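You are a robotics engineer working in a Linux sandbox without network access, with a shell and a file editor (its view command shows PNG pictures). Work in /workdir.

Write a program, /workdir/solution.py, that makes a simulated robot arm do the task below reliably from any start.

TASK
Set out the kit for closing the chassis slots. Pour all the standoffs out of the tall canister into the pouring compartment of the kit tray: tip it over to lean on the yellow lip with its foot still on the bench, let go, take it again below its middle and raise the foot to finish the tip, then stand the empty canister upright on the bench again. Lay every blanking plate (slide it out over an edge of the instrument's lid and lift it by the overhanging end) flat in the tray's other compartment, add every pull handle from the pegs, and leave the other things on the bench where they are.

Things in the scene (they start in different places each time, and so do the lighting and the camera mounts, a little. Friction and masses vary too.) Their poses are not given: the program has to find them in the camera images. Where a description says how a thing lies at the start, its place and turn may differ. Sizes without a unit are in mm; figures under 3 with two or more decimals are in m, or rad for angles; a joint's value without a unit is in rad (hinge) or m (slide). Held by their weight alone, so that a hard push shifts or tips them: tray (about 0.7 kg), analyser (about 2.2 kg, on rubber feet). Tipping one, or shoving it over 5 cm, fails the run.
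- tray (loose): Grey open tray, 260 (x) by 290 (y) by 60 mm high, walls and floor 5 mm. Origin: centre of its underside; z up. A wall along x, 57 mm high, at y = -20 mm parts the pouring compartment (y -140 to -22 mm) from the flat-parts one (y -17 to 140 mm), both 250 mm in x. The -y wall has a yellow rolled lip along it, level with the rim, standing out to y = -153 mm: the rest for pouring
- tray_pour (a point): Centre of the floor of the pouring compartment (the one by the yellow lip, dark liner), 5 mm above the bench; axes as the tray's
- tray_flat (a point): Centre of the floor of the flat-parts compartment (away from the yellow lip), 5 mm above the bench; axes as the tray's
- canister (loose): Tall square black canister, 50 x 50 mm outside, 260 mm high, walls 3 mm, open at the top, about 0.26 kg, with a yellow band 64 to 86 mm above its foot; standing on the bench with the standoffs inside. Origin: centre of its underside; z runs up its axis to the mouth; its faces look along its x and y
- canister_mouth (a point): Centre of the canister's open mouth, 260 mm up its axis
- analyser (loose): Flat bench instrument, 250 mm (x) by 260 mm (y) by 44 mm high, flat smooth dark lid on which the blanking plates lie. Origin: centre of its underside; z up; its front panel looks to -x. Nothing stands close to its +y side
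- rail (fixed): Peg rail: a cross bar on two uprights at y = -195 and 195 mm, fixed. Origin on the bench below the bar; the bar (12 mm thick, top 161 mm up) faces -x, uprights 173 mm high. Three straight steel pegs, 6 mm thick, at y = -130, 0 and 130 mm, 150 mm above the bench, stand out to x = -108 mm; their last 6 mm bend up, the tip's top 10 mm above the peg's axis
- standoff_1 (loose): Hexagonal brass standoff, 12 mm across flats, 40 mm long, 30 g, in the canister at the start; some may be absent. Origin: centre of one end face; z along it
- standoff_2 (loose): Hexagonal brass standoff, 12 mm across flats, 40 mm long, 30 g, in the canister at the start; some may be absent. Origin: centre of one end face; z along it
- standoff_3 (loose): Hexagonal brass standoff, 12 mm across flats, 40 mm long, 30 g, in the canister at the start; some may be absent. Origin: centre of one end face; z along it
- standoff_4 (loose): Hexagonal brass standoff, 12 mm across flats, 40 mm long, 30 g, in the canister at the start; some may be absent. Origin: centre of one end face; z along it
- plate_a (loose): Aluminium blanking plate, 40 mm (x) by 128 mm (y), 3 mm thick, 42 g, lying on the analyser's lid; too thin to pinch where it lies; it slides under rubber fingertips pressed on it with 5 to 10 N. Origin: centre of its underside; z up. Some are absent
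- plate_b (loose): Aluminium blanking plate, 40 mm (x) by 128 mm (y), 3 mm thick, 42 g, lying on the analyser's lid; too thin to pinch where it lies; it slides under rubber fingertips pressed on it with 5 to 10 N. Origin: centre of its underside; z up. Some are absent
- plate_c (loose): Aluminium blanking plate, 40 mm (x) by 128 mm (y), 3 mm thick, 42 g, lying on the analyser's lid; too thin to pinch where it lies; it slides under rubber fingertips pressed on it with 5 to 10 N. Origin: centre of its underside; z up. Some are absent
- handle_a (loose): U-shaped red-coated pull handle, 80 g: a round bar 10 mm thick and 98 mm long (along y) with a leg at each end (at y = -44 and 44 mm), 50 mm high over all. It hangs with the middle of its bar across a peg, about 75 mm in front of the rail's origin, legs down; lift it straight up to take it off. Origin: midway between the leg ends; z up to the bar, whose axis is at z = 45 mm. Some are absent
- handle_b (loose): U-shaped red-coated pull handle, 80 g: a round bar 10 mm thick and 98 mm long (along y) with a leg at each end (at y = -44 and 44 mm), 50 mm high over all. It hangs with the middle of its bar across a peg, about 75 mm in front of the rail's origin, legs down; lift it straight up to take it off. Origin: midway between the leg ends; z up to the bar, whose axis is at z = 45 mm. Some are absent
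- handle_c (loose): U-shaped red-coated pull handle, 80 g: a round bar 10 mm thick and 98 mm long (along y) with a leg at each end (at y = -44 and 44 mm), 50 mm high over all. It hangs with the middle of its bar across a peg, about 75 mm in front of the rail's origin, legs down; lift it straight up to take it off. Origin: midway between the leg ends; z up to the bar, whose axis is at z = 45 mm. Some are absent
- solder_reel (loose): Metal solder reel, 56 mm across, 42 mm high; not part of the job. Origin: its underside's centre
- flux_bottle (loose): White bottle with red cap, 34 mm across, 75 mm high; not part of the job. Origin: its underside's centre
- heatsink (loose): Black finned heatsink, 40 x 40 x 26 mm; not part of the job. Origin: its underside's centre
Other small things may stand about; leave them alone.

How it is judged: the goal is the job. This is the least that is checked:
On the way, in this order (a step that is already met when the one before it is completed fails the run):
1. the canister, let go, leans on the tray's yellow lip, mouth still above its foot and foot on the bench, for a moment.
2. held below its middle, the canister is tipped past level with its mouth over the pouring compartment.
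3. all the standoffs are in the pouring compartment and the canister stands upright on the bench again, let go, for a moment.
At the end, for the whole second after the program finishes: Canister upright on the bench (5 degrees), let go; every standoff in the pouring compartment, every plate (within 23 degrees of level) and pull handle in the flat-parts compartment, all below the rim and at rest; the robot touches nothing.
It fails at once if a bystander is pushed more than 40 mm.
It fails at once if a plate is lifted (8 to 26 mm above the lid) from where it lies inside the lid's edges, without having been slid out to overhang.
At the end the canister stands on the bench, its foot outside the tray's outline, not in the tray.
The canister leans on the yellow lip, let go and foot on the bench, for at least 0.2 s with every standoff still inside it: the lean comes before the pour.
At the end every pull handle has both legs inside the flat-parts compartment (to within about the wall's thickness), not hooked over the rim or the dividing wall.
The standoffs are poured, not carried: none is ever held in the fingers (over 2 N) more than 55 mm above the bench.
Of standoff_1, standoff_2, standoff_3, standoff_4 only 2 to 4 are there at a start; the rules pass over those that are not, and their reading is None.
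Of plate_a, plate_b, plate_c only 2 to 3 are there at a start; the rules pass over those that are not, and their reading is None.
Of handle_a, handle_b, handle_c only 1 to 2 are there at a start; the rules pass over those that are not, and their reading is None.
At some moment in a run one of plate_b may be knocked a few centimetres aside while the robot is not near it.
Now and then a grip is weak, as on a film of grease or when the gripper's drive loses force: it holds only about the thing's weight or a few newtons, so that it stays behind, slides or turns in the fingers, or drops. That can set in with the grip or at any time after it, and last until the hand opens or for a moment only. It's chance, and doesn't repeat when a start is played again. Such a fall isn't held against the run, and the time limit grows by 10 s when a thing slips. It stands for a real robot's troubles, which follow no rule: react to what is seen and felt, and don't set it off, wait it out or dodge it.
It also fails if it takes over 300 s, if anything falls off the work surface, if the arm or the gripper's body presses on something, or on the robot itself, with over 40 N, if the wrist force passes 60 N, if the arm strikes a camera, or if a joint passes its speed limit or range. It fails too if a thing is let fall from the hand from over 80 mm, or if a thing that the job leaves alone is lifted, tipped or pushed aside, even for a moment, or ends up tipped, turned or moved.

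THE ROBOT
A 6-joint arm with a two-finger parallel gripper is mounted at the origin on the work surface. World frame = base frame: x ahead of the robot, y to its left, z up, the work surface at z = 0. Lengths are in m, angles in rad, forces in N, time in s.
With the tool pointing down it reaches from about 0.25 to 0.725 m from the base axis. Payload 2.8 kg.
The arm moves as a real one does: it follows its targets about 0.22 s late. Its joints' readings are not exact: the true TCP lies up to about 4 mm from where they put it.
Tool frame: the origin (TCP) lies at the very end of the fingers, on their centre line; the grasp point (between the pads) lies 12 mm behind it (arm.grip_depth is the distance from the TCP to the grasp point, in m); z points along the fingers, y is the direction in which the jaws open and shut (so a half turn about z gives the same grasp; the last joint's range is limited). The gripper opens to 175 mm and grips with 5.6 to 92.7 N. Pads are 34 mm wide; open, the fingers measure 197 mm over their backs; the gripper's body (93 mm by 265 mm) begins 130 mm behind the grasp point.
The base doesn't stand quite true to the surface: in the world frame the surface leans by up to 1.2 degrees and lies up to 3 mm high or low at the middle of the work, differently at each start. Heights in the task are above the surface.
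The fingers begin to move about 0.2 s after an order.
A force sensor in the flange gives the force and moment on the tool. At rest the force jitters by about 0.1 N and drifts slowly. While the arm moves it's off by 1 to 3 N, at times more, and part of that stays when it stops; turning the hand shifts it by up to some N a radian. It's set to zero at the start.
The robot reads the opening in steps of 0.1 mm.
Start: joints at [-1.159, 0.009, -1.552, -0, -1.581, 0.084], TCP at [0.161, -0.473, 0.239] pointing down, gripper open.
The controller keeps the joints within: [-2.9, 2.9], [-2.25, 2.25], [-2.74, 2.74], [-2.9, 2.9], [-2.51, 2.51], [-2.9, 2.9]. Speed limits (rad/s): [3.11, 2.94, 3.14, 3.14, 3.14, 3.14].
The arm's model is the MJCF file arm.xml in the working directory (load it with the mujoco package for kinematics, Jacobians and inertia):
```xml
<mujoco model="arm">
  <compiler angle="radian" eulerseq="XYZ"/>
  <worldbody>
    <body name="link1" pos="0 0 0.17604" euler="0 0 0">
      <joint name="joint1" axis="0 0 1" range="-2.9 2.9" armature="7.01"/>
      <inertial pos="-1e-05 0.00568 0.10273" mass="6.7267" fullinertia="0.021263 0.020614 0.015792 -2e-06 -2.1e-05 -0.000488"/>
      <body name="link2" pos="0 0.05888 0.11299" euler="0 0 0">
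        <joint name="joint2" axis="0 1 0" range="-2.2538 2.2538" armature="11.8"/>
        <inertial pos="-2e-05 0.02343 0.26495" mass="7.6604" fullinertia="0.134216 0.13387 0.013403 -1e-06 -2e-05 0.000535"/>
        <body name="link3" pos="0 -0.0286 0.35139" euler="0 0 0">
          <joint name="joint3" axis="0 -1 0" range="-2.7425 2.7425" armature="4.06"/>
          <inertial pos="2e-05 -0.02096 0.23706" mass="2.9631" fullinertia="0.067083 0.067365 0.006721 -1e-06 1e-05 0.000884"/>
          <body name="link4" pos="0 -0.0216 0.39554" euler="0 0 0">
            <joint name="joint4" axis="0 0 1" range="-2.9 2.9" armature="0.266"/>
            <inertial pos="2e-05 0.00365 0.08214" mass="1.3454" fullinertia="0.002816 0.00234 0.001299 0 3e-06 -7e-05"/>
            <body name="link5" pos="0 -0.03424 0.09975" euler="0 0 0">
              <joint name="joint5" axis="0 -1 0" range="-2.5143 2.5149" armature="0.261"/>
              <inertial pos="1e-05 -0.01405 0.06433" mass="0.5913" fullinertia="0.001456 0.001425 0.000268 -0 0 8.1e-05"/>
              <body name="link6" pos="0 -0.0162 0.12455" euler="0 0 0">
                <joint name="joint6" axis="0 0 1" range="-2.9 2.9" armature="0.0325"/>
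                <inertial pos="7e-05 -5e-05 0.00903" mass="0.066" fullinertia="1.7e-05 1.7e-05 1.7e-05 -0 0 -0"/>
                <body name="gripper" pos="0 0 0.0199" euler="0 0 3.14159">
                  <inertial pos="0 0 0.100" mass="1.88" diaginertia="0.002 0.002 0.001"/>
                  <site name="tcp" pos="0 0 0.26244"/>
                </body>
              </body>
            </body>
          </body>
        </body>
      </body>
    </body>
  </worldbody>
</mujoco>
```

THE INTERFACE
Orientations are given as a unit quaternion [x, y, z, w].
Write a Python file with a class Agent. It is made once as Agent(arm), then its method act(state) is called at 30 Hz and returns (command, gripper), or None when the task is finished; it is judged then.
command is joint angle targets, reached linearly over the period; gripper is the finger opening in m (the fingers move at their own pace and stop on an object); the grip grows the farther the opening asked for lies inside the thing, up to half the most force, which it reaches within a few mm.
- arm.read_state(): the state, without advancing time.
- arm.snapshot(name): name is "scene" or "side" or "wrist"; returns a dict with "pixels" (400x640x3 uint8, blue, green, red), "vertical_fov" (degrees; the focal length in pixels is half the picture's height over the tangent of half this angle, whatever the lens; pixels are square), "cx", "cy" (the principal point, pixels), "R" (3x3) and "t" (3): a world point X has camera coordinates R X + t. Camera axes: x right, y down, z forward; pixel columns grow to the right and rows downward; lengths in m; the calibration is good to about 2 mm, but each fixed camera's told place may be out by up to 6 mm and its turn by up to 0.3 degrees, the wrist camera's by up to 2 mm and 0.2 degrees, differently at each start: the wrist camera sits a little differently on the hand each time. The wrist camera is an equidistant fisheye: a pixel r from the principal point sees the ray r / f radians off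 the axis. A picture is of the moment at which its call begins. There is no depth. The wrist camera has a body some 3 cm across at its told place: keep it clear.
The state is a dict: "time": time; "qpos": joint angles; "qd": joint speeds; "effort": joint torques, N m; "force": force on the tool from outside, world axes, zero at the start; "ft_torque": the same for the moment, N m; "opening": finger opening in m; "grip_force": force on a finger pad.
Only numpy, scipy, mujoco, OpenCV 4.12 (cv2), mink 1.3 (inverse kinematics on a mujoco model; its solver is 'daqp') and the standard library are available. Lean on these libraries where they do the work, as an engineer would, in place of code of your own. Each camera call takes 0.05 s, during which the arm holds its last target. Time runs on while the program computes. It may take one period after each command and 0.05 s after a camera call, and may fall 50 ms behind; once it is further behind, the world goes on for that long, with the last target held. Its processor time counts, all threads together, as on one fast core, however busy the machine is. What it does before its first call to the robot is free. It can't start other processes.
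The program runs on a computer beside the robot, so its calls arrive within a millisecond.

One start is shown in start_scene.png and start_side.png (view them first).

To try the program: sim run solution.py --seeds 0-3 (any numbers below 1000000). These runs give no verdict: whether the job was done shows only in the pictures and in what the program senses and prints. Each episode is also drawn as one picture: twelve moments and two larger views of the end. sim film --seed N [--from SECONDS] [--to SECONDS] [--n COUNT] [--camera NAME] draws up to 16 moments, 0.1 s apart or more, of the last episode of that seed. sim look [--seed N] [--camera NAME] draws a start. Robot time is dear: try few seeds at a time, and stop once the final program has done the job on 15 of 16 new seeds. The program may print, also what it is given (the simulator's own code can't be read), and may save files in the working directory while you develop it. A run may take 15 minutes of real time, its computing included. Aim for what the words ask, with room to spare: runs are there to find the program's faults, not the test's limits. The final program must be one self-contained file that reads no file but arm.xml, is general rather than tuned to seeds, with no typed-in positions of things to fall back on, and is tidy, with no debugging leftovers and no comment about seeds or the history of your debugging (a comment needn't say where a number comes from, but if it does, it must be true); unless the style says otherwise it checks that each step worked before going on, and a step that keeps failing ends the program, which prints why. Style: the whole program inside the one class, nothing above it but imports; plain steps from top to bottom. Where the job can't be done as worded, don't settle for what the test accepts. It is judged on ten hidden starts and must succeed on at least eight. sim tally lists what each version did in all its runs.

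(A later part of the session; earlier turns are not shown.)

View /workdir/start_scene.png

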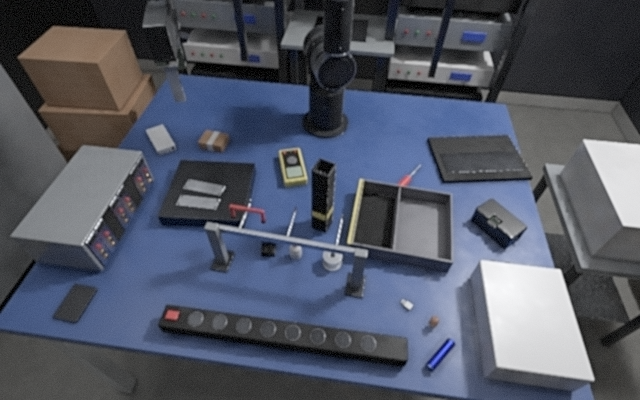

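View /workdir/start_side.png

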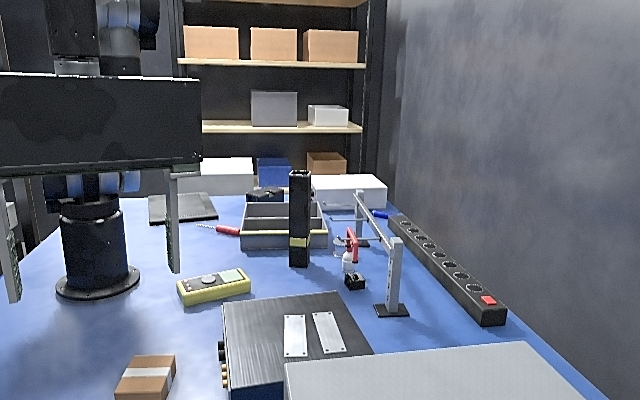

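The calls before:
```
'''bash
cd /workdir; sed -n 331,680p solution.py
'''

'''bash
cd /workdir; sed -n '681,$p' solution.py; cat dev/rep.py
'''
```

```text
    # ------------------------------------------------------------------ plates and handles

    def collect(self, name, look_for, take, pick_up, put):
        """Move every thing of a kind to the flat-parts compartment, fetching any that fall on the way."""
        wanted = delivered = seen = 0
        for _ in range(9):
            waiting = yield from look_for()
            wanted = max(wanted, len(waiting))
            if not wanted:
                raise RuntimeError(f"no {name} is to be seen")
            try:
                if waiting:
                    load = yield from take(waiting)
                elif seen >= wanted:
                    return
                else:
                    stray = yield from self.find_stray(name)
                    if stray is None:
                        if max(delivered, (yield from self.count_in_tray(name))) >= wanted:
                            return
                        raise RuntimeError(f"a {name} fell and is not to be found")
                    load = yield from pick_up(stray)
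                yield from put(load, max(seen, min(delivered, wanted - 1)))
            except self.Setback as setback:
                yield from self.recover(setback)
            if self.in_compartment(self.hand[:3], 0.02):
                delivered += 1
                seen = yield from self.count_in_tray(name)
        raise RuntimeError(f"a {name} is not in the tray after repeated tries")

    def in_compartment(self, points, slack):
        x, y, _ = self.local(self.tray, points).T
        return (np.abs(x) < 0.125 + slack) & (y > -0.017 - slack) & (y < 0.14 + slack)

    def count_in_tray(self, name):
        yield from self.travel(self.over(self.place(self.tray, [-0.02, 0.01, 0]), self.CARRY_Z, self.tray[3] - np.pi / 2), self.OPEN)
        view = self.tray_view = yield from self.look()
        if name == "plate":
            return len(self.find_plates([view], self.place(self.tray, [0, 0.06, 0]), (0.11, 0.06), self.tray[2] + 0.008, 0.42))
        red = self.colour_over(view, "red", self.tray, (-0.125, 0.125), (-0.017, 0.14), 0.015)
        return round(np.sum(red > max(0.15, 0.5 * np.percentile(red, 99))) * 0.002 ** 2 / self.HANDLE_AREA)

    def find_stray(self, name):
        """The pose of a fallen plate or handle: sought everywhere, then measured from both sides."""
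        stray = self.newcomer(name, (yield from self.look_around()), (0.45, 0.0), (0.27, 0.5), 0.28)
        if stray is None:
            return None
        views = []
        for side in (-0.09, 0.09):
            yield from self.move(self.over(stray[:2] + [0.03, side], self.CLEAR_Z, 0))
            views.append((yield from self.look()))
        return self.newcomer(name, views, stray[:2], (0.06, 0.06), 0.38)

    def newcomer(self, name, views, centre, half, least):
        """The best match for a thing that was not there at the start and does not lie in its compartment."""
        if name == "plate":
            lies, yaws = [(0, (0, 0)), (0.025, (0, 0)), (0.055, (0, 0))], np.arange(-90, 90, 4.0)
            span, middle = [0.012, 0.015, 0.025, 0.12, 0.7, 0.35], (0, 0, 0)
        else:
            lies, yaws = [(0.005, (0, np.pi / 2)), (0.049, (0, np.pi / 2)), (0, (0, 0))], np.arange(-180, 180, 8.0)
            span, middle = [0.012, 0.012, 0.025, 0.2, 0.6, 0.9], (0, 0, 0.03)
        matches = [match for z, lie in lies
                   for match in self.scan(name, views, centre, half, np.radians(yaws), self.bench(centre) + z, lie)]
        guesses = [guess for _, guess in sorted(matches, key=lambda match: -match[0])
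                   if not self.in_compartment(self.place(guess, middle), -0.015)]
        best = None
        for guess in guesses[:8]:
            score, pose = self.fit(name, views, guess, span, middle, effort=16)
            before = self.fit(name, self.first_views, pose, [0.002, 0.002, 0, 0, 0, 0])[0]
            ends = self.place(pose, [end for line in self.lines[name] for end in line[1:3]])
            in_place = self.in_compartment(ends, 0.006).all() and ends[:, 2].max() < self.tray[2] + 0.045
            if score > least and before < 0.6 * score and not in_place:
                least, best = score, pose
        return best

    def make_room(self, stray, grasps):
        """Choose among grasps (hand, opening, preference) of a fallen thing, and move the canister if it is in the way."""
        walls, pegs, canister = self.room("walls"), self.room("rail"), self.room("canister")
        choices = []
        for index, (hand, gap, preference) in enumerate(grasps):
            frame = np.array([*hand[:4], 0, 0])
            body = self.place(frame, [[x, y, 0] for x in (-0.047, 0, 0.047) for y in np.linspace(-0.133, 0.133, 9)] + [[0.1, 0, 0]])[:, :2]
            fingers = self.place(frame, [[x, side * (gap / 2 + y), 0] for x in (-0.017, 0, 0.017) for y in (0, 0.011) for side in (-1, 1)])
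            margin = min(pegs(body).min() if hand[2] < 0.04 else pegs(fingers).min(),
                         walls(fingers).min() if hand[2] < self.tray[2] + 0.055 else 1, 0.012)
            if margin > 0 and abs(hand[3] - np.arctan2(hand[1], hand[0])) < 2.7:
                choices.append((preference + 100 * margin + 10 * min(canister(body).min(), 0.02), index, body))
        if not choices:
            raise RuntimeError("a part fell where the hand cannot reach it")
        _, index, body = max(choices, key=lambda choice: choice[0])
        if canister(body).min() < 0.02:
            cv2.circle(self.clutter, np.int32((stray[:2] - self.CORNER) / self.CELL)[::-1].tolist(), int(0.065 / self.CELL), 1, -1)
            yield from self.tend_canister(True, lambda spots: 0.14 + np.linalg.norm(spots[:, None] - body, axis=2).min(1))
            if self.room("canister")(body).min() < 0.01:
                raise RuntimeError("a part fell where the canister cannot be got out of the way")
        return index

    # ------------------------------------------------------------------ the plates

    def look_at_lid(self):
        yield from self.travel(self.over(self.place(self.lid, [-0.02, 0.01, 0]), self.CARRY_Z, self.lid[3]), self.OPEN)
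        view = yield from self.look()
        score, lid = self.fit("lid", [view], self.lid, [0.012, 0.012, 0, 0.05, 0, 0], effort=20)
        if score < 0.25:
            raise RuntimeError("the analyser's lid is not to be seen")
        self.lid = lid
        return self.find_plates([view], self.lid[:2], (0.13, 0.13), self.lid[2] + 0.044, 0.57)

    def find_plates(self, views, centre, half, z, least):
        yaws = self.lid[3] + np.radians(np.arange(-90, 90, 3.0))
        return self.find("plate", views, centre, half, yaws, [0.004, 0.004, 0, 0.06, 0, 0], least, z=z, tries=5, apart=0.075)

    def take_plate(self, plates):
        """Slide a plate out until its end can be pinched beside the lid, and lift it by that end."""
        plate, goal = self.choose_slide(plates)
        for _ in range(4):
            if self.pinch_distance(plate) > 0.06:
                if abs(plate[3] - self.lid[3]) > 0.45:
                    yield from self.straighten_plate(plate)
                    plate, goal = self.choose_slide((yield from self.look_at_lid()))
                    continue
                yield from self.slide_plate(plate, 0.008, goal[:2] - plate[:2])
                plate = goal
                yield from self.move(self.hand_at_plate(plate, self.PINCH, 0.04), speed=0.2)
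                yield from self.let_go(0.056)
            else:
                yield from self.travel(self.hand_at_plate(plate, self.PINCH, 0.04), 0.056)
            view = yield from self.look()
            found = self.find_plates([view], self.place(plate, [0, -0.03, 0]), (0.025, 0.06), self.lid[2] + 0.044, 0.55)
            if not found:
                raise self.Setback("the plate is not where it was slid to")
            plate = min(found, key=lambda pose: np.linalg.norm(pose[:2] - plate[:2]))
            if self.pinch_distance(plate) <= 0.06:
                return (yield from self.pinch_plate(plate, max(self.PINCH, self.pinch_distance(plate))))
            plate, goal = self.choose_slide([plate])
        raise self.Setback("the plate does not slide out far enough")

    def pinch_distance(self, plate):
        """How far from the plate's centre the pads must be for the open fingers to pass the lid's edge."""
        skew = plate[3] - self.lid[3]
        inside = 0.135 - self.local(self.lid, plate[:3])[1] + 0.038 * abs(np.sin(skew))
        return 0.017 + inside / max(np.cos(skew), 0.1)

    def choose_slide(self, plates):
        """The plate, and its overhanging pose, that keep best clear of the other plates and the hand of the rail."""
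        def outline(pose, grow=0.0):
            return tuple(pose[:2] * 1e3), (40 + grow, 128 + grow), np.degrees(pose[3])

        if not plates:
            raise self.Setback("the plate is no longer on the lid")
        slides, pegs = [], self.room("rail")
        for plate in plates:
            x, y, _ = self.local(self.lid, plate[:3])
            skew = plate[3] - self.lid[3]
            out = min(0.140 - (self.PINCH - 0.017) * np.cos(skew) + 0.038 * abs(np.sin(skew)), 0.119)
            for side in np.arange(-0.07, 0.071, 0.005):
                goal = np.array([*self.place(self.lid, [x + side, out, 0.044]), plate[3], 0, 0])
                cost = 200 * abs(side) + 2e3 * max(0, abs(x + side) - 0.095) + 10 * abs(skew) - 50 * y
                fingers = self.place(goal, [[dx, dy, 0] for dx in (-0.04, 0.04) for dy in (0.0, 0.035, 0.075)])
                body = self.local(self.rail, self.place(goal, [0.133, self.PINCH, 0]))[0]
                cost += 2e4 * max(0, 0.02 - pegs(fingers).min()) + 5e3 * max(0, body + 0.025)
                for other in (other for other in plates if other is not plate):
                    for u in np.linspace(0.15, 1, 6):
                        corners = cv2.rotatedRectangleIntersection(outline(plate + u * (goal - plate), 10), outline(other))[1]
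                        cost += 0 if corners is None else 0.1 * cv2.contourArea(cv2.convexHull(corners))
                slides.append((cost, plate, goal))
        return min(slides, key=lambda slide: slide[0])[1:]

    def straighten_plate(self, plate):
        """Tow a plate that lies askew across the lid by one end, so that it trails into line."""
        x, y, _ = self.local(self.lid, self.place(plate, [[0, 0.045, 0], [0, -0.045, 0]])).T
        end = int(y.mean() > 0)
        target = [np.clip(x[end], -0.08, 0.08), (0.10, -0.085)[end], 0]
        along = (0.045, -0.045)[end]
        yield from self.slide_plate(plate, along, (self.place(self.lid, target) - self.place(plate, [0, along, 0]))[:2])

    def slide_plate(self, plate, along, shift):
        """Press on the plate this far along it with about 8 N, and draw it by a shift.

        The hand leans a little, so that just one edge of the closed fingertips bears, on the plate's
        centre line: pressed off that line, a plate turns as it slides.
        """
        start = np.array([*self.place(plate, [-0.017, along, 0.0047]), plate[3], -0.1])
        end = start + [*shift, 0, 0, 0]
        yield from self.travel(start + [0, 0, 0.009, 0, 0], 0.0)
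        if not (yield from self.lower(0.02, 2.0, speed=0.008)):
            raise self.Setback("the fingertips did not meet the plate")
        start[2], end[2] = self.hand[2], self.hand[2] + self.bench(end) - self.bench(start)
        self.lid[2] = self.hand[2] - 0.0487 + self.bench(self.lid) - self.bench(start)
        periods, trim = int(max(1.5, np.linalg.norm(shift) / 0.04) / self.DT), 0.0004
        for i in range(periods + 8):
            if i > 10:
                trim += 1.5e-5 * np.clip(self.state["force"][2] - self.tare[2] - 8.0, -8, 8)
            yield from self.step(start + self.ease(min(1, i / periods)) * (end - start) + [0, 0, trim, 0, 0])
        yield from self.move(self.hand + [0, 0, 0.015, 0, 0], speed=0.05)

    def pick_up_plate(self, plate):
        """Pinch a fallen plate where the hand has room, at its higher end if it can, and lift it above everything."""
        ends = [plate.copy(), plate * [1, 1, 1, 1, -1, -1] + [0, 0, 0, np.pi, 0, 0]]
        for pose in ends:
            pose[3] = self.reachable(pose[3] - np.pi / 2, pose) + np.pi / 2
        options = [(pose, distance) for pose in ends for distance in (self.PINCH, 0.025, 0.0)]
        grasps = [(self.hand_at_plate(pose, distance, 0), 0.054, pose[4] + distance - 0.01 * abs(pose[3])) for pose, distance in options]
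        plate, distance = options[(yield from self.make_room(plate, grasps))]
        yield from self.travel(self.hand_at_plate(plate, distance, 0.07), 0.054)
        view = yield from self.look()
        plate = self.fit("plate", [view], plate, [0.008, 0.008, 0.003, 0.08, 0.05, 0.05], effort=20)[1]
        yield from self.move(self.hand_at_plate(plate, distance, 0.07))
        if (yield from self.lower(0.055, 3.0, speed=0.016)):
            raise self.Setback("the fingers met something above the fallen plate")
        yield from self.lower(0.026, 3.0, speed=0.007)
        load = yield from self.lift_plate(plate)
        yield from self.rise(self.CLEAR_Z + 0.05)
        return load

    def hand_at_plate(self, plate, distance, height):
        return np.array([*(self.place(plate, [0, distance, 0]) + [0, 0, height]), plate[3] - np.pi / 2, 0])

    def pinch_plate(self, plate, distance):
        """Lower the fingers either side of the plate's overhanging end and lift it; put it back if it slips."""
        self.gap = 0.054
        yield from self.move(self.hand_at_plate(plate, distance, 0.010), speed=0.1)
        if (yield from self.lower(0.019, 4.0, speed=0.016)):
            raise self.Setback("the fingers met something beside the plate")
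        start = self.hand.copy()
        load = yield from self.lift_plate(plate)
        if load[4] > 0.15 or self.state["grip_force"] < 15:
            yield from self.move(start + [0, 0, 0.001, 0, 0], speed=0.03)
            raise self.Setback("the plate is slipping in the fingers")
        yield from self.rise(self.CARRY_Z)
        return load

    def lift_plate(self, plate):
        """Grip the plate across its width and raise it a little; give its pose relative to the hand."""
        load = np.array([*self.local(np.array([*self.hand[:4], 0, 0]), plate[:3]), plate[3] - self.hand[3], plate[4], 0])
        yield from self.close(0.04, "plate")
        yield from self.move(self.hand + [0, 0, 0.025, 0, 0], speed=0.06)
        return self.see_held_plate((yield from self.look()), load)

    def see_held_plate(self, view, load):
        """The held plate's pose relative to the hand: as it was, or as it is seen to have turned or slid."""
        frame = np.array([*self.hand[:4], 0, 0])
        guess = np.array([*self.place(frame, load[:3]), load[3] + frame[3], load[4], 0])
        pads = self.local(guess, frame[:3] + [0, 0, 0.008]) * [0, 1, 0]
        score, pose = self.fit("held plate", [view], guess, [0.003, 0.004, 0.002, 0.015, 0.05, 0], pads)
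        if score < 0.45:
            turned = []
            for sag in np.arange(0.15, 1.7, 0.3):
                trial = np.array([0, 0, 0, guess[3], sag, 0])
                trial[:3] = self.place(guess, pads) - self.place(trial, pads)
                turned.append(self.fit("held plate", [view], trial, [0.002, 0.01, 0.004, 0.01, 0.17, 0], pads))
            other_score, other = max(turned, key=lambda result: result[0])
            pose = other if other_score > score + 0.06 else guess
        return np.array([*self.local(frame, pose[:3]), pose[3] - frame[3], pose[4], 0])

    def put_plate(self, load, slot):
        """Lower the plate into its place in a row across the compartment, until it or the fingers touch."""
        x = -0.08 + 0.05 * min(slot, 3)
        yield from self.carry(np.array([*self.place(self.tray, [x, 0.11, 0])[:2], self.CARRY_Z, self.tray[3] - np.pi / 2, 0]), 0.114)
        view = yield from self.look()
        load = self.see_held_plate(view, load)
        self.refit_tray(view)
        tilt = np.clip(load[4] - 1.0, 0, 0.5)
        far_end = Rotation.from_euler("y", -tilt).apply(self.place(load, [0, -0.064, 0]))
        y = -0.017 + far_end[0] + np.clip((0.157 - far_end[0] - max(0.017, 0.128 - far_end[0])) / 2, 0.008, 0.015)
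        goal = np.array([*self.place(self.tray, [x, y, 0.02 + max(0, -far_end[2])]), self.tray[3] - np.pi / 2, tilt])
        yield from self.move([*goal[:2], goal[2] + 0.07, *goal[3:]], speed=0.2)
        yield from self.move(goal, speed=0.08)
        if not (yield from self.lower(0.03 + 0.03 * (load[4] > 0.15), 2.5)):
            raise self.Setback("the tray's floor was not felt")
        yield from self.move(self.hand + [0, 0, 0.003, 0, 0])
        yield from self.let_go(0.05)
        yield from self.rise(self.CARRY_Z)

    def refit_tray(self, view):
        score, tray = self.fit("tray", [view], self.tray, [0.012, 0.012, 0, 0.04, 0, 0], effort=20)
        if score > 0.35:
            self.tray = tray

    # ------------------------------------------------------------------ the handles

    def look_at_pegs(self):
        """The handles that hang on the pegs, the one nearest the tray first."""
        yield from self.travel(self.over(self.place(self.rail, [-0.11, 0, 0]), self.CLEAR_Z, self.rail[3]), self.OPEN)
        view = yield from self.look()
        found = []
        for y in (0.13, 0, -0.13):
            found += self.find("handle", [view], self.place(self.rail, [-0.07, y, 0]), (0.035, 0.02),
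                               self.rail[3] + np.arange(-0.5, 0.51, 0.05), [0.005, 0.005, 0.004, 0.08, 0, 0.15], 0.33,
                               z=self.rail[2] + 0.113)
        return found

    def take_handle(self, handles):
        """Grip the first handle by both legs and lift it straight up off its peg."""
        yield from self.grip_handle(handles[0], self.BY_LEGS, 0, [0.008, 0.008, 0, 0.1, 0, 0.1], 0.018)
        yield from self.move(self.hand + [0, 0, 0.085, 0, 0], speed=0.1)
        return self.BY_LEGS, True

    def pick_up_handle(self, handle):
        """Grip a fallen handle by its legs or its bar, whichever the hand has room for, and lift it above everything."""
        options, grasps = [], []
        for quarter, (point, width) in enumerate([self.BY_LEGS, self.BY_BAR] * 2):
            heading = self.reachable(handle[3] + quarter * np.pi / 2, handle)
            options.append(((point, width), heading - handle[3]))
            grasps.append((np.array([*self.place(handle, point), heading, 0]), width + 0.018, 2 * width - 0.02 * abs(heading + 1)))
        grip, turn = options[(yield from self.make_room(handle, grasps))]
        yield from self.grip_handle(handle, grip, turn, [0.008, 0.008, 0.004, 0.1, 0.1, 0.1], 0.01)
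        yield from self.rise(self.CLEAR_Z + 0.02)
        return grip, abs(handle[5]) < 0.5

    def grip_handle(self, handle, grip, turn, span, speed):
        point, width = grip
        yield from self.travel([*(self.place(handle, point) + [0, 0, 0.075]), handle[3] + turn, 0], max(width + 0.03, 0.06))
        view = yield from self.look()
        score, handle = self.fit("handle", [view], handle, span, point)
        if score < 0.25:
            raise self.Setback("the handle is not where it was seen")
        self.gap = width + 0.018
        top = max(self.place(handle, [[0, y, z] for y in (-0.044, 0.044) for z in (0, 0.045)])[:, 2].max() + 0.012, self.tray[2] + 0.065)
        middle = self.place(handle, point)
        yield from self.move([*middle[:2], top, handle[3] + turn, 0], speed=0.1)
        yield from self.jaws_rest()
        yield from self.lower(top - middle[2] + 0.008, 3.5, speed)
        yield from self.close(width, "handle")

    def put_handle(self, load, slot):
        """Set the handle down in the compartment; one held upright by its legs is leant so that it settles flat."""
        grip, upright = load
        lean = 0.33 if upright and grip is self.BY_LEGS else 0.0
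        y = 0.06 if grip is self.BY_BAR else (0.025 if upright else 0.032) + 0.056 * (slot % 2)
        above = np.array([*self.place(self.tray, [0.02, y, 0.115]), self.tray[3] - np.pi / 2, 0])
        yield from self.carry(above, 0.0)
        yield from self.move(above + [0, 0, -0.073, 0, lean], speed=0.08)
        if not (yield from self.lower(0.045, 2.5, speed=0.012)):
            raise self.Setback("the tray's floor was not felt")
        yield from self.move(self.hand + [0, 0, 0.002, 0, 0])
        yield from self.let_go(grip[1] + 0.014)
        yield from self.wait(0.3)
        yield from self.move(above, speed=0.15)

    # ------------------------------------------------------------------ moving

    def step(self, hand):
        """Aim the arm at a hand pose for one period, drawn in if it would stretch the elbow straight."""
        self.slack = self.slack + 1 if self.held and self.state["grip_force"] < 0.2 else 0
        if self.state["opening"] < self.held - 0.006 or self.slack > 8:
            self.held = 0.0
            raise self.Setback("the load slipped out of the fingers")
        self.hand = np.array(hand, float)
        axes = self.axes(self.hand)
```

```text
        wrist = self.hand[:3] - 0.407 * axes[:, 2] - [0, 0, 0.289]      # from the shoulder
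        overreach = max(0.0, 1 - np.sqrt(0.83 ** 2 - wrist[2] ** 2) / np.hypot(*wrist[:2]))
        position = self.hand[:3] - overreach * wrist * [1, 1, 0]
        self.kinematics.update(self.q)
        self.task.set_target(mink.SE3.from_rotation_and_translation(mink.SO3.from_matrix(axes), position))
        for _ in range(2):
            change = mink.solve_ik(self.kinematics, [self.task], 1.0, "daqp", damping=1e-6, limits=self.limits)
            self.kinematics.integrate_inplace(change, 1.0)
        change = self.kinematics.q - self.q
        self.q = self.q + change / max(1.0, np.abs(change).max() / (2.3 * self.DT))
        yield

    def follow(self, path, seconds):
        periods = int(np.ceil(seconds / self.DT))
        for i in range(1, periods + 1):
            yield from self.step(path(self.ease(i / periods)))

    def move(self, goal, speed=0.3):
        start, change = self.hand.copy(), np.array(goal, float) - self.hand
        distance = np.linalg.norm(change[:3])
        seconds = max(distance / speed, 1.6 * np.sqrt(distance), np.linalg.norm(change[3:]) / 1.0, 0.2)
        yield from self.follow(lambda u: start + u * change, seconds)

    def rise(self, z):
        if self.hand[2] < z:
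            yield from self.move([*self.hand[:2], z, *self.hand[3:]], speed=0.25)

    def travel(self, goal, gap):
        """Take the empty hand to a pose, over whatever is in between."""
        line = np.linspace(self.hand[:2], goal[:2], 20)
        near_canister = self.can[4] > -1.1 and self.room("canister")(line).min() < 0.125
        z = max(self.CLEAR_Z if near_canister else self.CARRY_Z, goal[2], self.hand[2])
        yield from self.rise(z if near_canister else self.CARRY_Z)
        self.gap = gap
        yield from self.move([*goal[:2], z, *goal[3:]], speed=0.4)
        yield from self.jaws_rest()
        if goal[2] < z:
            yield from self.move(goal, speed=0.2)

    def carry(self, goal, length):
        """Take a load at its present height around the canister, and then down to a pose.

        A long load, which sticks out along the heading and may sag, is kept away from the pegs too.
        """
        canister, pegs, load = self.room("canister"), self.room("rail"), length * self.direction(goal[3])[:2]

        def room(points):
            if not length:
                return canister(points)
            return np.min([canister(points), canister(points + load) + 0.02, pegs(points + load) + 0.055], axis=0)

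        way, distance = self.route(self.hand.copy(), np.array([*goal[:2], self.hand[2], *goal[3:]]), room, 0.095)
        yield from self.follow(way, max(1.2, distance / 0.33, abs(goal[3] - self.hand[3]) / 0.9))
        if goal[2] < self.hand[2]:
            yield from self.move(goal, speed=0.2)

    def feel(self, path, seconds, force):
        """Creep along a path until the hand feels a touch; tell whether it did."""
        yield from self.settle()
        self.tare = yield from self.mean_force()
        periods = int(np.ceil(seconds / self.DT))
        trail = [self.hand]
        for i in range(1, periods + 10):
            yield from self.step(path(min(1.0, i / periods)))
            trail.append(self.hand)
            if np.linalg.norm(self.state["force"] - self.tare) > force:
                here = self.measured_hand()[:3]
                yield from self.step(min(trail, key=lambda hand: np.linalg.norm(hand[:3] - here)))
                yield from self.settle()
                return True
        return False

    def lower(self, depth, force, speed=0.01):
        start = self.hand.copy()
        return (yield from self.feel(lambda u: start - [0, 0, depth * u, 0, 0], depth / speed, force))

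    def mean_force(self):
        forces = []
        for _ in range(4):
            forces.append(self.state["force"])
            yield
        return np.mean(forces, axis=0)

    def close(self, width, name):
        """Grip, and check that something of this width is firmly between the fingers."""
        yield from self.settle()
        self.gap = max(0.0, width - 0.012)
        yield from self.jaws_rest()
        if abs(self.state["opening"] - width) > 0.005 or self.state["grip_force"] < 15:
            raise self.Setback(f"the fingers have no firm grip on the {name}")
        self.held = width

    def let_go(self, gap):
        yield from self.settle()
        self.gap, self.held = min(gap, self.OPEN), 0.0
        yield from self.jaws_rest()

    def jaws_rest(self):
        openings = []
        for i in range(90):
            openings.append(self.state["opening"])
            if abs(openings[-1] - self.gap) < 0.0005 or (i > 14 and np.ptp(openings[-6:]) < 0.0003):
                return
            yield

    def settle(self):
        for i in range(45):
            if i > 5 and np.abs(self.state["qd"]).max() < 0.015 and np.abs(self.state["qpos"] - self.q).max() < 0.004:
                return
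            yield

    def wait(self, seconds):
        for _ in range(int(seconds / self.DT)):
            yield

    # ------------------------------------------------------------------ geometry

    def tcp(self):
        self.kinematics.update(np.array(self.state["qpos"]))
        return self.kinematics.get_transform_frame_to_world("tcp", "site").as_matrix()

    def measured_hand(self):
        tcp = self.tcp()
        return np.array([*tcp[:3, 3], np.arctan2(tcp[0, 1], -tcp[1, 1]), np.arcsin(tcp[2, 0])])

    def over(self, point, z, heading):
        """The hand pose that puts the wrist camera straight above a point."""
        return np.array([*(point[:2] - 0.083 * self.direction(heading)[:2]), z, heading, 0])

    def reachable(self, heading, point):
        """The same heading, counted the way round that the last joint can turn at this point."""
        bearing = np.arctan2(point[1], point[0])
        return bearing + self.wrap(heading - bearing, 2 * np.pi)

    def bench(self, point):
        """The bench's height, from its slope between the analyser and the tray."""
        return self.lid[2] + (self.tray[2] - self.lid[2]) * (point[1] - self.lid[1]) / (self.tray[1] - self.lid[1])

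    def backed(self, hand, distance):
        return np.array([*(hand[:3] - distance * self.axes(hand)[:, 2]), *hand[3:]])

    @staticmethod
    def axes(hand):
        return Rotation.from_euler("ZY", [hand[3], -hand[4]]).as_matrix() * [1, -1, -1]

    @staticmethod
    def place(pose, points):
        return Rotation.from_euler("ZXY", pose[3:]).apply(points) + pose[:3]

    @staticmethod
    def local(pose, points):
        return Rotation.from_euler("ZXY", pose[3:]).apply(points - pose[:3], inverse=True)

    @staticmethod
    def direction(angle):
        return np.array([np.cos(angle), np.sin(angle), 0])

    @staticmethod
    def wrap(angle, period):
        return (angle + period / 2) % period - period / 2

    @staticmethod
    def ease(u):
        return u * u * (3 - 2 * u)

    # ------------------------------------------------------------------ the bench map

    def map_clutter(self, views):
        """Mark the cells where no camera sees the blue bench, less the things known by their pose."""
        cells = np.moveaxis(np.mgrid[:190, :350], 0, -1) * self.CELL + self.CORNER
        points = np.dstack([cells, np.full(cells.shape[:2], self.can[2])])
        box = [[x, y, z] for x in (-0.03, 0.03) for y in (-0.03, 0.03) for z in np.linspace(0, 0.265, 6)]
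        bench = np.zeros(cells.shape[:2], np.float32)
        for view in views:
            blue = cv2.erode(self.cue(view.image, view.valid, "blue"), np.ones((3, 3) if view.fisheye else (7, 7)))
            cv2.fillConvexPoly(blue, cv2.convexHull(self.project(view, self.place(self.can, box)).astype(np.int32)), 0)
            bench = np.maximum(bench, cv2.remap(blue, self.project(view, points), None, cv2.INTER_LINEAR))
        known = cv2.dilate(self.footprints("tray", "lid"), np.ones((7, 7))) | cv2.dilate(self.footprints("canister"), np.ones((9, 9)))
        self.clutter = cv2.morphologyEx(np.uint8((bench < 0.24) & (known == 0)), cv2.MORPH_OPEN, np.ones((3, 3)))

    def footprints(self, *names):
        shapes = {"tray": [(-0.13, 0.13, -0.153, 0.145)], "lid": [(-0.125, 0.125, -0.13, 0.13)],
                  "walls": [(-0.13, 0.13, *ys) for ys in ((-0.153, -0.14), (-0.022, -0.017), (0.14, 0.145))]
                  + [(*xs, -0.145, 0.145) for xs in ((-0.13, -0.125), (0.125, 0.13))],
                  "canister": [(-0.025, 0.025, -0.025, 0.025)],
                  "rail": [(-0.015, 0.015, -0.21, 0.21), (-0.085, 0, -0.18, 0.18)]
                  + [(-0.108, 0, y - 0.003, y + 0.003) for y in (-0.13, 0, 0.13)]}
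        grid = np.zeros((190, 350), np.uint8)
        for name in names:
            if name == "clutter":
                grid |= self.clutter
                continue
            pose = {"tray": self.tray, "walls": self.tray, "lid": self.lid, "canister": self.can, "rail": self.rail}[name]
            for x0, x1, y0, y1 in shapes[name]:
                corners = self.place(pose, [[x0, y0, 0], [x1, y0, 0], [x1, y1, 0], [x0, y1, 0]])[:, :2]
                cv2.fillConvexPoly(grid, np.rint((corners - self.CORNER) / self.CELL)[:, ::-1].astype(np.int32), 1)
        return grid

    def room(self, *names):
        """A function that gives the distance from points on the bench to the nearest of these things."""
        distance = cv2.distanceTransform(1 - self.footprints(*names), cv2.DIST_L2, 5) * self.CELL

        def at(points):
            index = np.clip(np.rint((points[..., :2] - self.CORNER) / self.CELL).astype(int), 0, np.array(distance.shape) - 1)
            return distance[index[..., 0], index[..., 1]]
        return at

    def route(self, start, goal, room, margin):
        """The shortest parabola from pose to pose that keeps a margin, and its length."""
        bends = np.mgrid[-0.2:0.201:0.01, -0.1:0.101:0.02].reshape(2, -1).T
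        u = np.linspace(0, 1, 40)[:, None]
        ways = start[:2] + u * (goal - start)[:2] + 4 * u * (1 - u) * bends[:, None]
        lengths = np.linalg.norm(np.diff(ways, axis=1), axis=2).sum(1)
        radius = np.linalg.norm(ways, axis=2)
        crowding = np.maximum(0, margin - room(ways)) + np.maximum(0, 0.28 - radius) + np.maximum(0, radius - 0.7)
        best = np.argmin(lengths + 2e4 * (crowding ** 2).mean(1))
        bend = np.pad(bends[best], (0, len(start) - 2))
        return lambda u: start + u * (goal - start) + 4 * u * (1 - u) * bend, lengths[best]

    # ------------------------------------------------------------------ seeing

    def describe_things(self):
        """Each thing as lines (cue, from, to[, normals of the faces that show it]) in its own frame."""
        def rectangle(cue, x, y, z):
            corners = [(x, -y, z), (x, y, z), (-x, y, z), (-x, -y, z)]
            return [(cue, corners[i], corners[(i + 1) % 4]) for i in range(4)]

        mouth = rectangle("edge", 0.0255, 0.0255, 0.26) + rectangle("edge", 0.022, 0.022, 0.26)
        canister = [(*line, (0, 0, 1), (0, 0, 1)) for line in mouth]
        for side in range(4):
            turn = Rotation.from_euler("z", side * np.pi / 2).apply
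            face, next_face = turn([1, 0, 0]), turn([0, 1, 0])
            canister += [("edge", turn([0.025, 0.025, z]), turn([0.025, 0.025, z + 0.13]), face, next_face) for z in (0, 0.13)]
            canister += [("edge", turn([0.025, -0.025, z]), turn([0.025, 0.025, z]), face, face) for z in (0, 0.064, 0.086, 0.26)]
            canister += [("yellow", turn([0.025, -0.022, z]), turn([0.025, 0.022, z]), face, face) for z in (0.072, 0.078)]
        self.lines = {
            "canister": canister,
            "mouth": mouth,
            "tray": rectangle("edge", 0.13, 0.145, 0.06)[:3] + rectangle("edge", 0.125, 0.14, 0.06)[:3]
            + [("edge", (-0.125, y, 0.057), (0.125, y, 0.057)) for y in (-0.153, -0.0225, -0.0175)]
            + [("yellow", (-0.125, y, 0.058), (0.125, y, 0.058)) for y in (-0.149, -0.145)],
            "lid": rectangle("edge", 0.125, 0.13, 0.044),
            "plate": rectangle("bright", 0.02, 0.064, 0.003),
            "held plate": rectangle("edge", 0.02, 0.064, 0.003),
            "rail": [("edge", (x, -0.18, 0.158), (x, 0.18, 0.158)) for x in (-0.006, 0.006)]
            + [("edge", (-0.105, y + d, 0.15), (-0.01, y + d, 0.15)) for y in (-0.13, 0, 0.13) for d in (-0.003, 0.003)],
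            "handle": [("red", (x, -0.048, 0.045 + z), (x, 0.048, 0.045 + z)) for x, z in ((-0.003, -0.003), (0.003, 0.003), (-0.003, 0.003), (0.003, -0.003))]
            + [("red", (x, y, 0.006), (x, y, 0.045)) for x in (-0.003, 0.003) for y in (-0.047, -0.041, 0.041, 0.047)],
        }

    def look(self):
        yield from self.settle()
        view = self.snap("wrist")
        yield
        return view

    def snap(self, camera):
        """A picture with its calibration, evened in brightness, and the pixels the hand does not hide."""
        shot = self.arm.snapshot(camera)
        rows = shot["pixels"].shape[0]
        view = SimpleNamespace(R=np.array(shot["R"]), t=np.array(shot["t"]), fisheye=camera == "wrist", cues={},
                               centre=np.array([shot["cx"], shot["cy"]]),
                               focal=rows / 2 / np.tan(np.radians(shot["vertical_fov"]) / 2),
                               valid=np.ones(shot["pixels"].shape[:2], np.uint8))
        view.eye = -view.R.T @ view.t
        if view.fisheye:
            tcp, half = self.tcp(), self.state["opening"] / 2
            fingers = [((-0.018, 0.018), (k * (half - 0.001), k * (half + 0.014)), (-0.142, 0.002)) for k in (-1, 1)]
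            for box in fingers + [((-0.05, 0.022), (-0.14, 0.14), (-0.16, -0.138))]:
                points = np.stack(np.meshgrid(*[np.linspace(*side, 5) for side in box]), -1).reshape(-1, 3)
                pixels = self.project(view, points @ tcp[:3, :3].T + tcp[:3, 3])
                cv2.fillConvexPoly(view.valid, cv2.convexHull(pixels.astype(np.int32)), 0)
        level = np.percentile(shot["pixels"][::4, ::4][view.valid[::4, ::4] > 0].max(-1), 60)
        view.image = shot["pixels"].astype(np.float32) * float(150 / max(level, 30))
        return view

    @staticmethod
    def project(view, points):
        p = points @ view.R.T + view.t
        if view.fisheye:
            r = np.hypot(p[..., 0], p[..., 1]) + 1e-9
            scale = np.arctan2(r, p[..., 2]) / r
        else:
            scale = 1 / np.maximum(p[..., 2], 1e-3)
        return (view.centre + view.focal * p[..., :2] * scale[..., None]).astype(np.float32)

    @staticmethod
    def cue(image, valid, kind):
        """Per pixel: an edge's doubled direction, the way to the brighter side, or a colour's strength."""
        image = cv2.GaussianBlur(image, (0, 0), 0.6)
        blue, green, red = cv2.split(image)
        if kind == "edge":
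            gx, gy = (cv2.Scharr(image, -1, *axis, scale=1 / 32) for axis in ((1, 0), (0, 1)))
            parts = [cv2.transform(part, np.full((1, 3), 1 / 3)) for part in (gx * gx - gy * gy, 2 * gx * gy)]
            size = np.sqrt(cv2.magnitude(*parts)) + 1e-3
            result = np.dstack(parts) / (size * (size + 8))[..., None]
        elif kind == "bright":
            parts = [cv2.Scharr(red, -1, *axis, scale=1 / 32) for axis in ((1, 0), (0, 1))]
            result = np.dstack(parts) / (cv2.magnitude(*parts) + 12)[..., None]
        else:
            excess = {"yellow": (np.minimum(red, green) - blue) / 0.3, "blue": blue - red,
                      "red": (red - np.maximum(green, blue)) / 0.6}[kind]
            result = np.clip(excess / (np.maximum(np.maximum(blue, green), red) + 15), 0, 1)[..., None]
        return result * cv2.erode(valid, np.ones((5, 5)))[..., None]

    @staticmethod
    def expected(kind, along):
        """What cue() gives on a line that runs this way in the picture."""
        x, y = np.moveaxis(along / (np.hypot(along[..., :1], along[..., 1:]) + 1e-9), -1, 0)
        if kind == "edge":
            return np.stack([y * y - x * x, -2 * x * y], -1)
        return np.stack([y, -x], -1) if kind == "bright" else np.ones_like(x)[..., None]

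    def scan(self, name, views, centre, half, yaws, z=0.0, lie=(0, 0), cell=0.003):
        """Match a thing's near-level lines in top-down views of a patch of bench: [(score, pose)], best first."""
        turn, lines = Rotation.from_euler("XY", lie).apply, []
        for kind, a, b, *faces in self.lines[name]:
            a, b = turn(a), turn(b)
            if abs(a[2] - b[2]) < 0.4 * np.linalg.norm(a - b) and (not faces or turn(faces)[:, 2].max() > -0.01):
                lines.append((kind, a, b))
        pad = int(max(np.hypot(*p[:2]) for line in lines for p in line[1:]) / cell) + 3
        nx, ny = (int(h / cell) + pad for h in half)
        x, y = np.meshgrid(centre[0] + cell * np.arange(-nx, nx + 1), centre[1] - cell * np.arange(-ny, ny + 1))
        layers, scores = {}, 0
        for kind, a, b in lines:
            layers.setdefault((kind, round((a[2] + b[2]) / 2, 2)), []).append((a, b))
        for (kind, _), ends in layers.items():
            total, count = 0, 0
            for view in views:
                pixels = self.project(view, np.dstack([x, y, np.full_like(x, z + np.mean(ends, axis=(0, 1))[2])]))
                valid = cv2.remap(view.valid, pixels, None, cv2.INTER_NEAREST)
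                total = total + self.cue(cv2.remap(view.image, pixels, None, cv2.INTER_LINEAR), valid, kind)
                count = count + valid
            field = total / np.maximum(count, 1)[..., None].astype(np.float32)
            matches = []
            for yaw in yaws:
                to_cells = np.array([[np.cos(yaw), -np.sin(yaw), 0], [-np.sin(yaw), -np.cos(yaw), 0]]) / cell
                template = np.zeros((2 * pad + 1, 2 * pad + 1, field.shape[2]), np.float32)
                for a, b in ends:
                    a, b = to_cells @ a + pad, to_cells @ b + pad
                    cells = np.rint(np.linspace(a, b, int(np.linalg.norm(b - a)) + 1)).astype(int)
                    np.add.at(template, (cells[:, 1], cells[:, 0]), self.expected(kind, b - a))
                matches.append(cv2.matchTemplate(field, template, cv2.TM_CCORR))
            scores = scores + np.array(matches)
        scores *= cell / sum(np.linalg.norm(b - a) for _, a, b in lines)
        best, which = scores.max(0), scores.argmax(0)
        peaks = sorted(zip(*np.nonzero(best == cv2.dilate(best, np.ones((7, 7))))), key=lambda peak: -best[peak])
        return [(best[i, j], np.array([x[i + pad, j + pad], y[i + pad, j + pad], z, yaws[which[i, j]], *lie]))
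                for i, j in peaks[:12]]

    def fit(self, name, views, guess, span, about=(0, 0, 0), effort=12):
        """The pose whose lines best match the pictures, and its score.

        It is sought within a span of the guess, shifted along its yawed axes and turned about a point of the thing.
        """
        samples = {}
        for kind, a, b, *faces in self.lines[name]:
            a, b = np.array(a), np.array(b)
            count = int(np.clip(np.linalg.norm(b - a) / 0.012, 5, 12))
            for u in (np.arange(count) + 0.5) / count:
                samples.setdefault(kind, []).append([a + u * (b - a), a + (u + 0.02) * (b - a), *(faces or np.zeros((2, 3)))])
        samples = {kind: np.array(rows) for kind, rows in samples.items()}
        free = np.flatnonzero(span)
        for view in views:
            for kind in samples.keys() - view.cues.keys():
                view.cues[kind] = self.cue(view.image, view.valid, kind)

        def poses(shares):
            offsets = np.zeros((shares.shape[1], 6))
            offsets[:, free] = shares.T * np.array(span)[free]
            angles = guess[3:] + offsets[:, 3:]
            centres = self.place(guess, about) + Rotation.from_euler("z", guess[3]).apply(offsets[:, :3])
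            return np.hstack([centres - Rotation.from_euler("ZXY", angles).apply(about), angles])

        def sightings(trials):
            turns = Rotation.from_euler("ZXY", trials[:, 3:]).as_matrix()
            for kind, rows in samples.items():
                points = [rows[:, i] @ turns.transpose(0, 2, 1) + trials[:, None, :3] for i in (0, 1)]
                for view in views:
                    a, b = (self.project(view, p) for p in points)
                    eye = ((view.eye - trials[:, :3])[:, None] @ turns)[:, 0]
                    facing = np.maximum(*(eye @ rows[:, i].T - (rows[:, 0] * rows[:, i]).sum(1) for i in (2, 3))) >= 0
                    yield view, kind, a, b - a, facing

        def misfit(shares):
            total = 0
            for view, kind, pixels, along, facing in sightings(poses(shares)):
                seen = cv2.remap(view.cues[kind], pixels, None, cv2.INTER_LINEAR).reshape(*facing.shape, -1)
                total = total - ((seen * self.expected(kind, along)).sum(-1) * facing).sum(1)
            return total

        result = differential_evolution(misfit, [(-1, 1)] * len(free), x0=np.zeros(len(free)), popsize=effort, maxiter=60,
                                        tol=0.003, seed=0, polish=False, vectorized=True, updating="deferred")
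        best = poses(result.x[:, None])
        visible = sum((cv2.remap(view.valid, pixels, None, cv2.INTER_NEAREST) * facing).sum()
                      for view, _, pixels, _, facing in sightings(best))
        return -result.fun / max(visible, 0.55 * len(views) * sum(map(len, samples.values()))), best[0]

    def colour_over(self, view, colour, pose, xs, ys, z):
        """A colour's strength every 2 mm over a level rectangle in a thing's frame."""
        x, y = np.meshgrid(np.arange(*xs, 0.002), np.arange(*ys, 0.002))
        points = self.place(pose, np.c_[x.ravel(), y.ravel(), np.full(x.size, z)])
        return cv2.remap(self.cue(view.image, view.valid, colour), self.project(view, points[None]), None, cv2.INTER_LINEAR)

    def find(self, name, views, centre, half, yaws, span, least, z=0.0, fit_views=None, tries=1, apart=0.0, cell=0.003):
        """The poses, best first, at which a thing scores at least so much; of two end to end within `apart`, the better."""
        guesses = self.scan(name, views, centre, half, yaws, z, cell=cell)[:tries]
        found = []
        for score, pose in sorted((self.fit(name, fit_views or views, guess, span) for _, guess in guesses), key=lambda result: -result[0]):
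            offsets = [np.abs(self.local(other, pose[:3])) for other in found]
            if score > least and not any(x < 0.25 * apart and y < apart for x, y, _ in offsets):
                found.append(pose)
        return found

    @staticmethod
    def require(name, found):
        if not found:
            raise RuntimeError(f"cannot see the {name}")
        return found[0]
class F:
    def __init__(s,p='/workdir/solution.py'): s.p=p; s.t=open(p).read()
    def rep(s,a,b,n=1):
        assert s.t.count(a)>=1 and (n==0 or s.t.count(a)==n),(s.t.count(a),a); s.t=s.t.replace(a,b)
    def between(s,a,b,new):
        i=s.t.index(a); s.t=s.t[:i]+new+s.t[s.t.index(b,i):]
    def save(s): open(s.p,'w').write(s.t)
```

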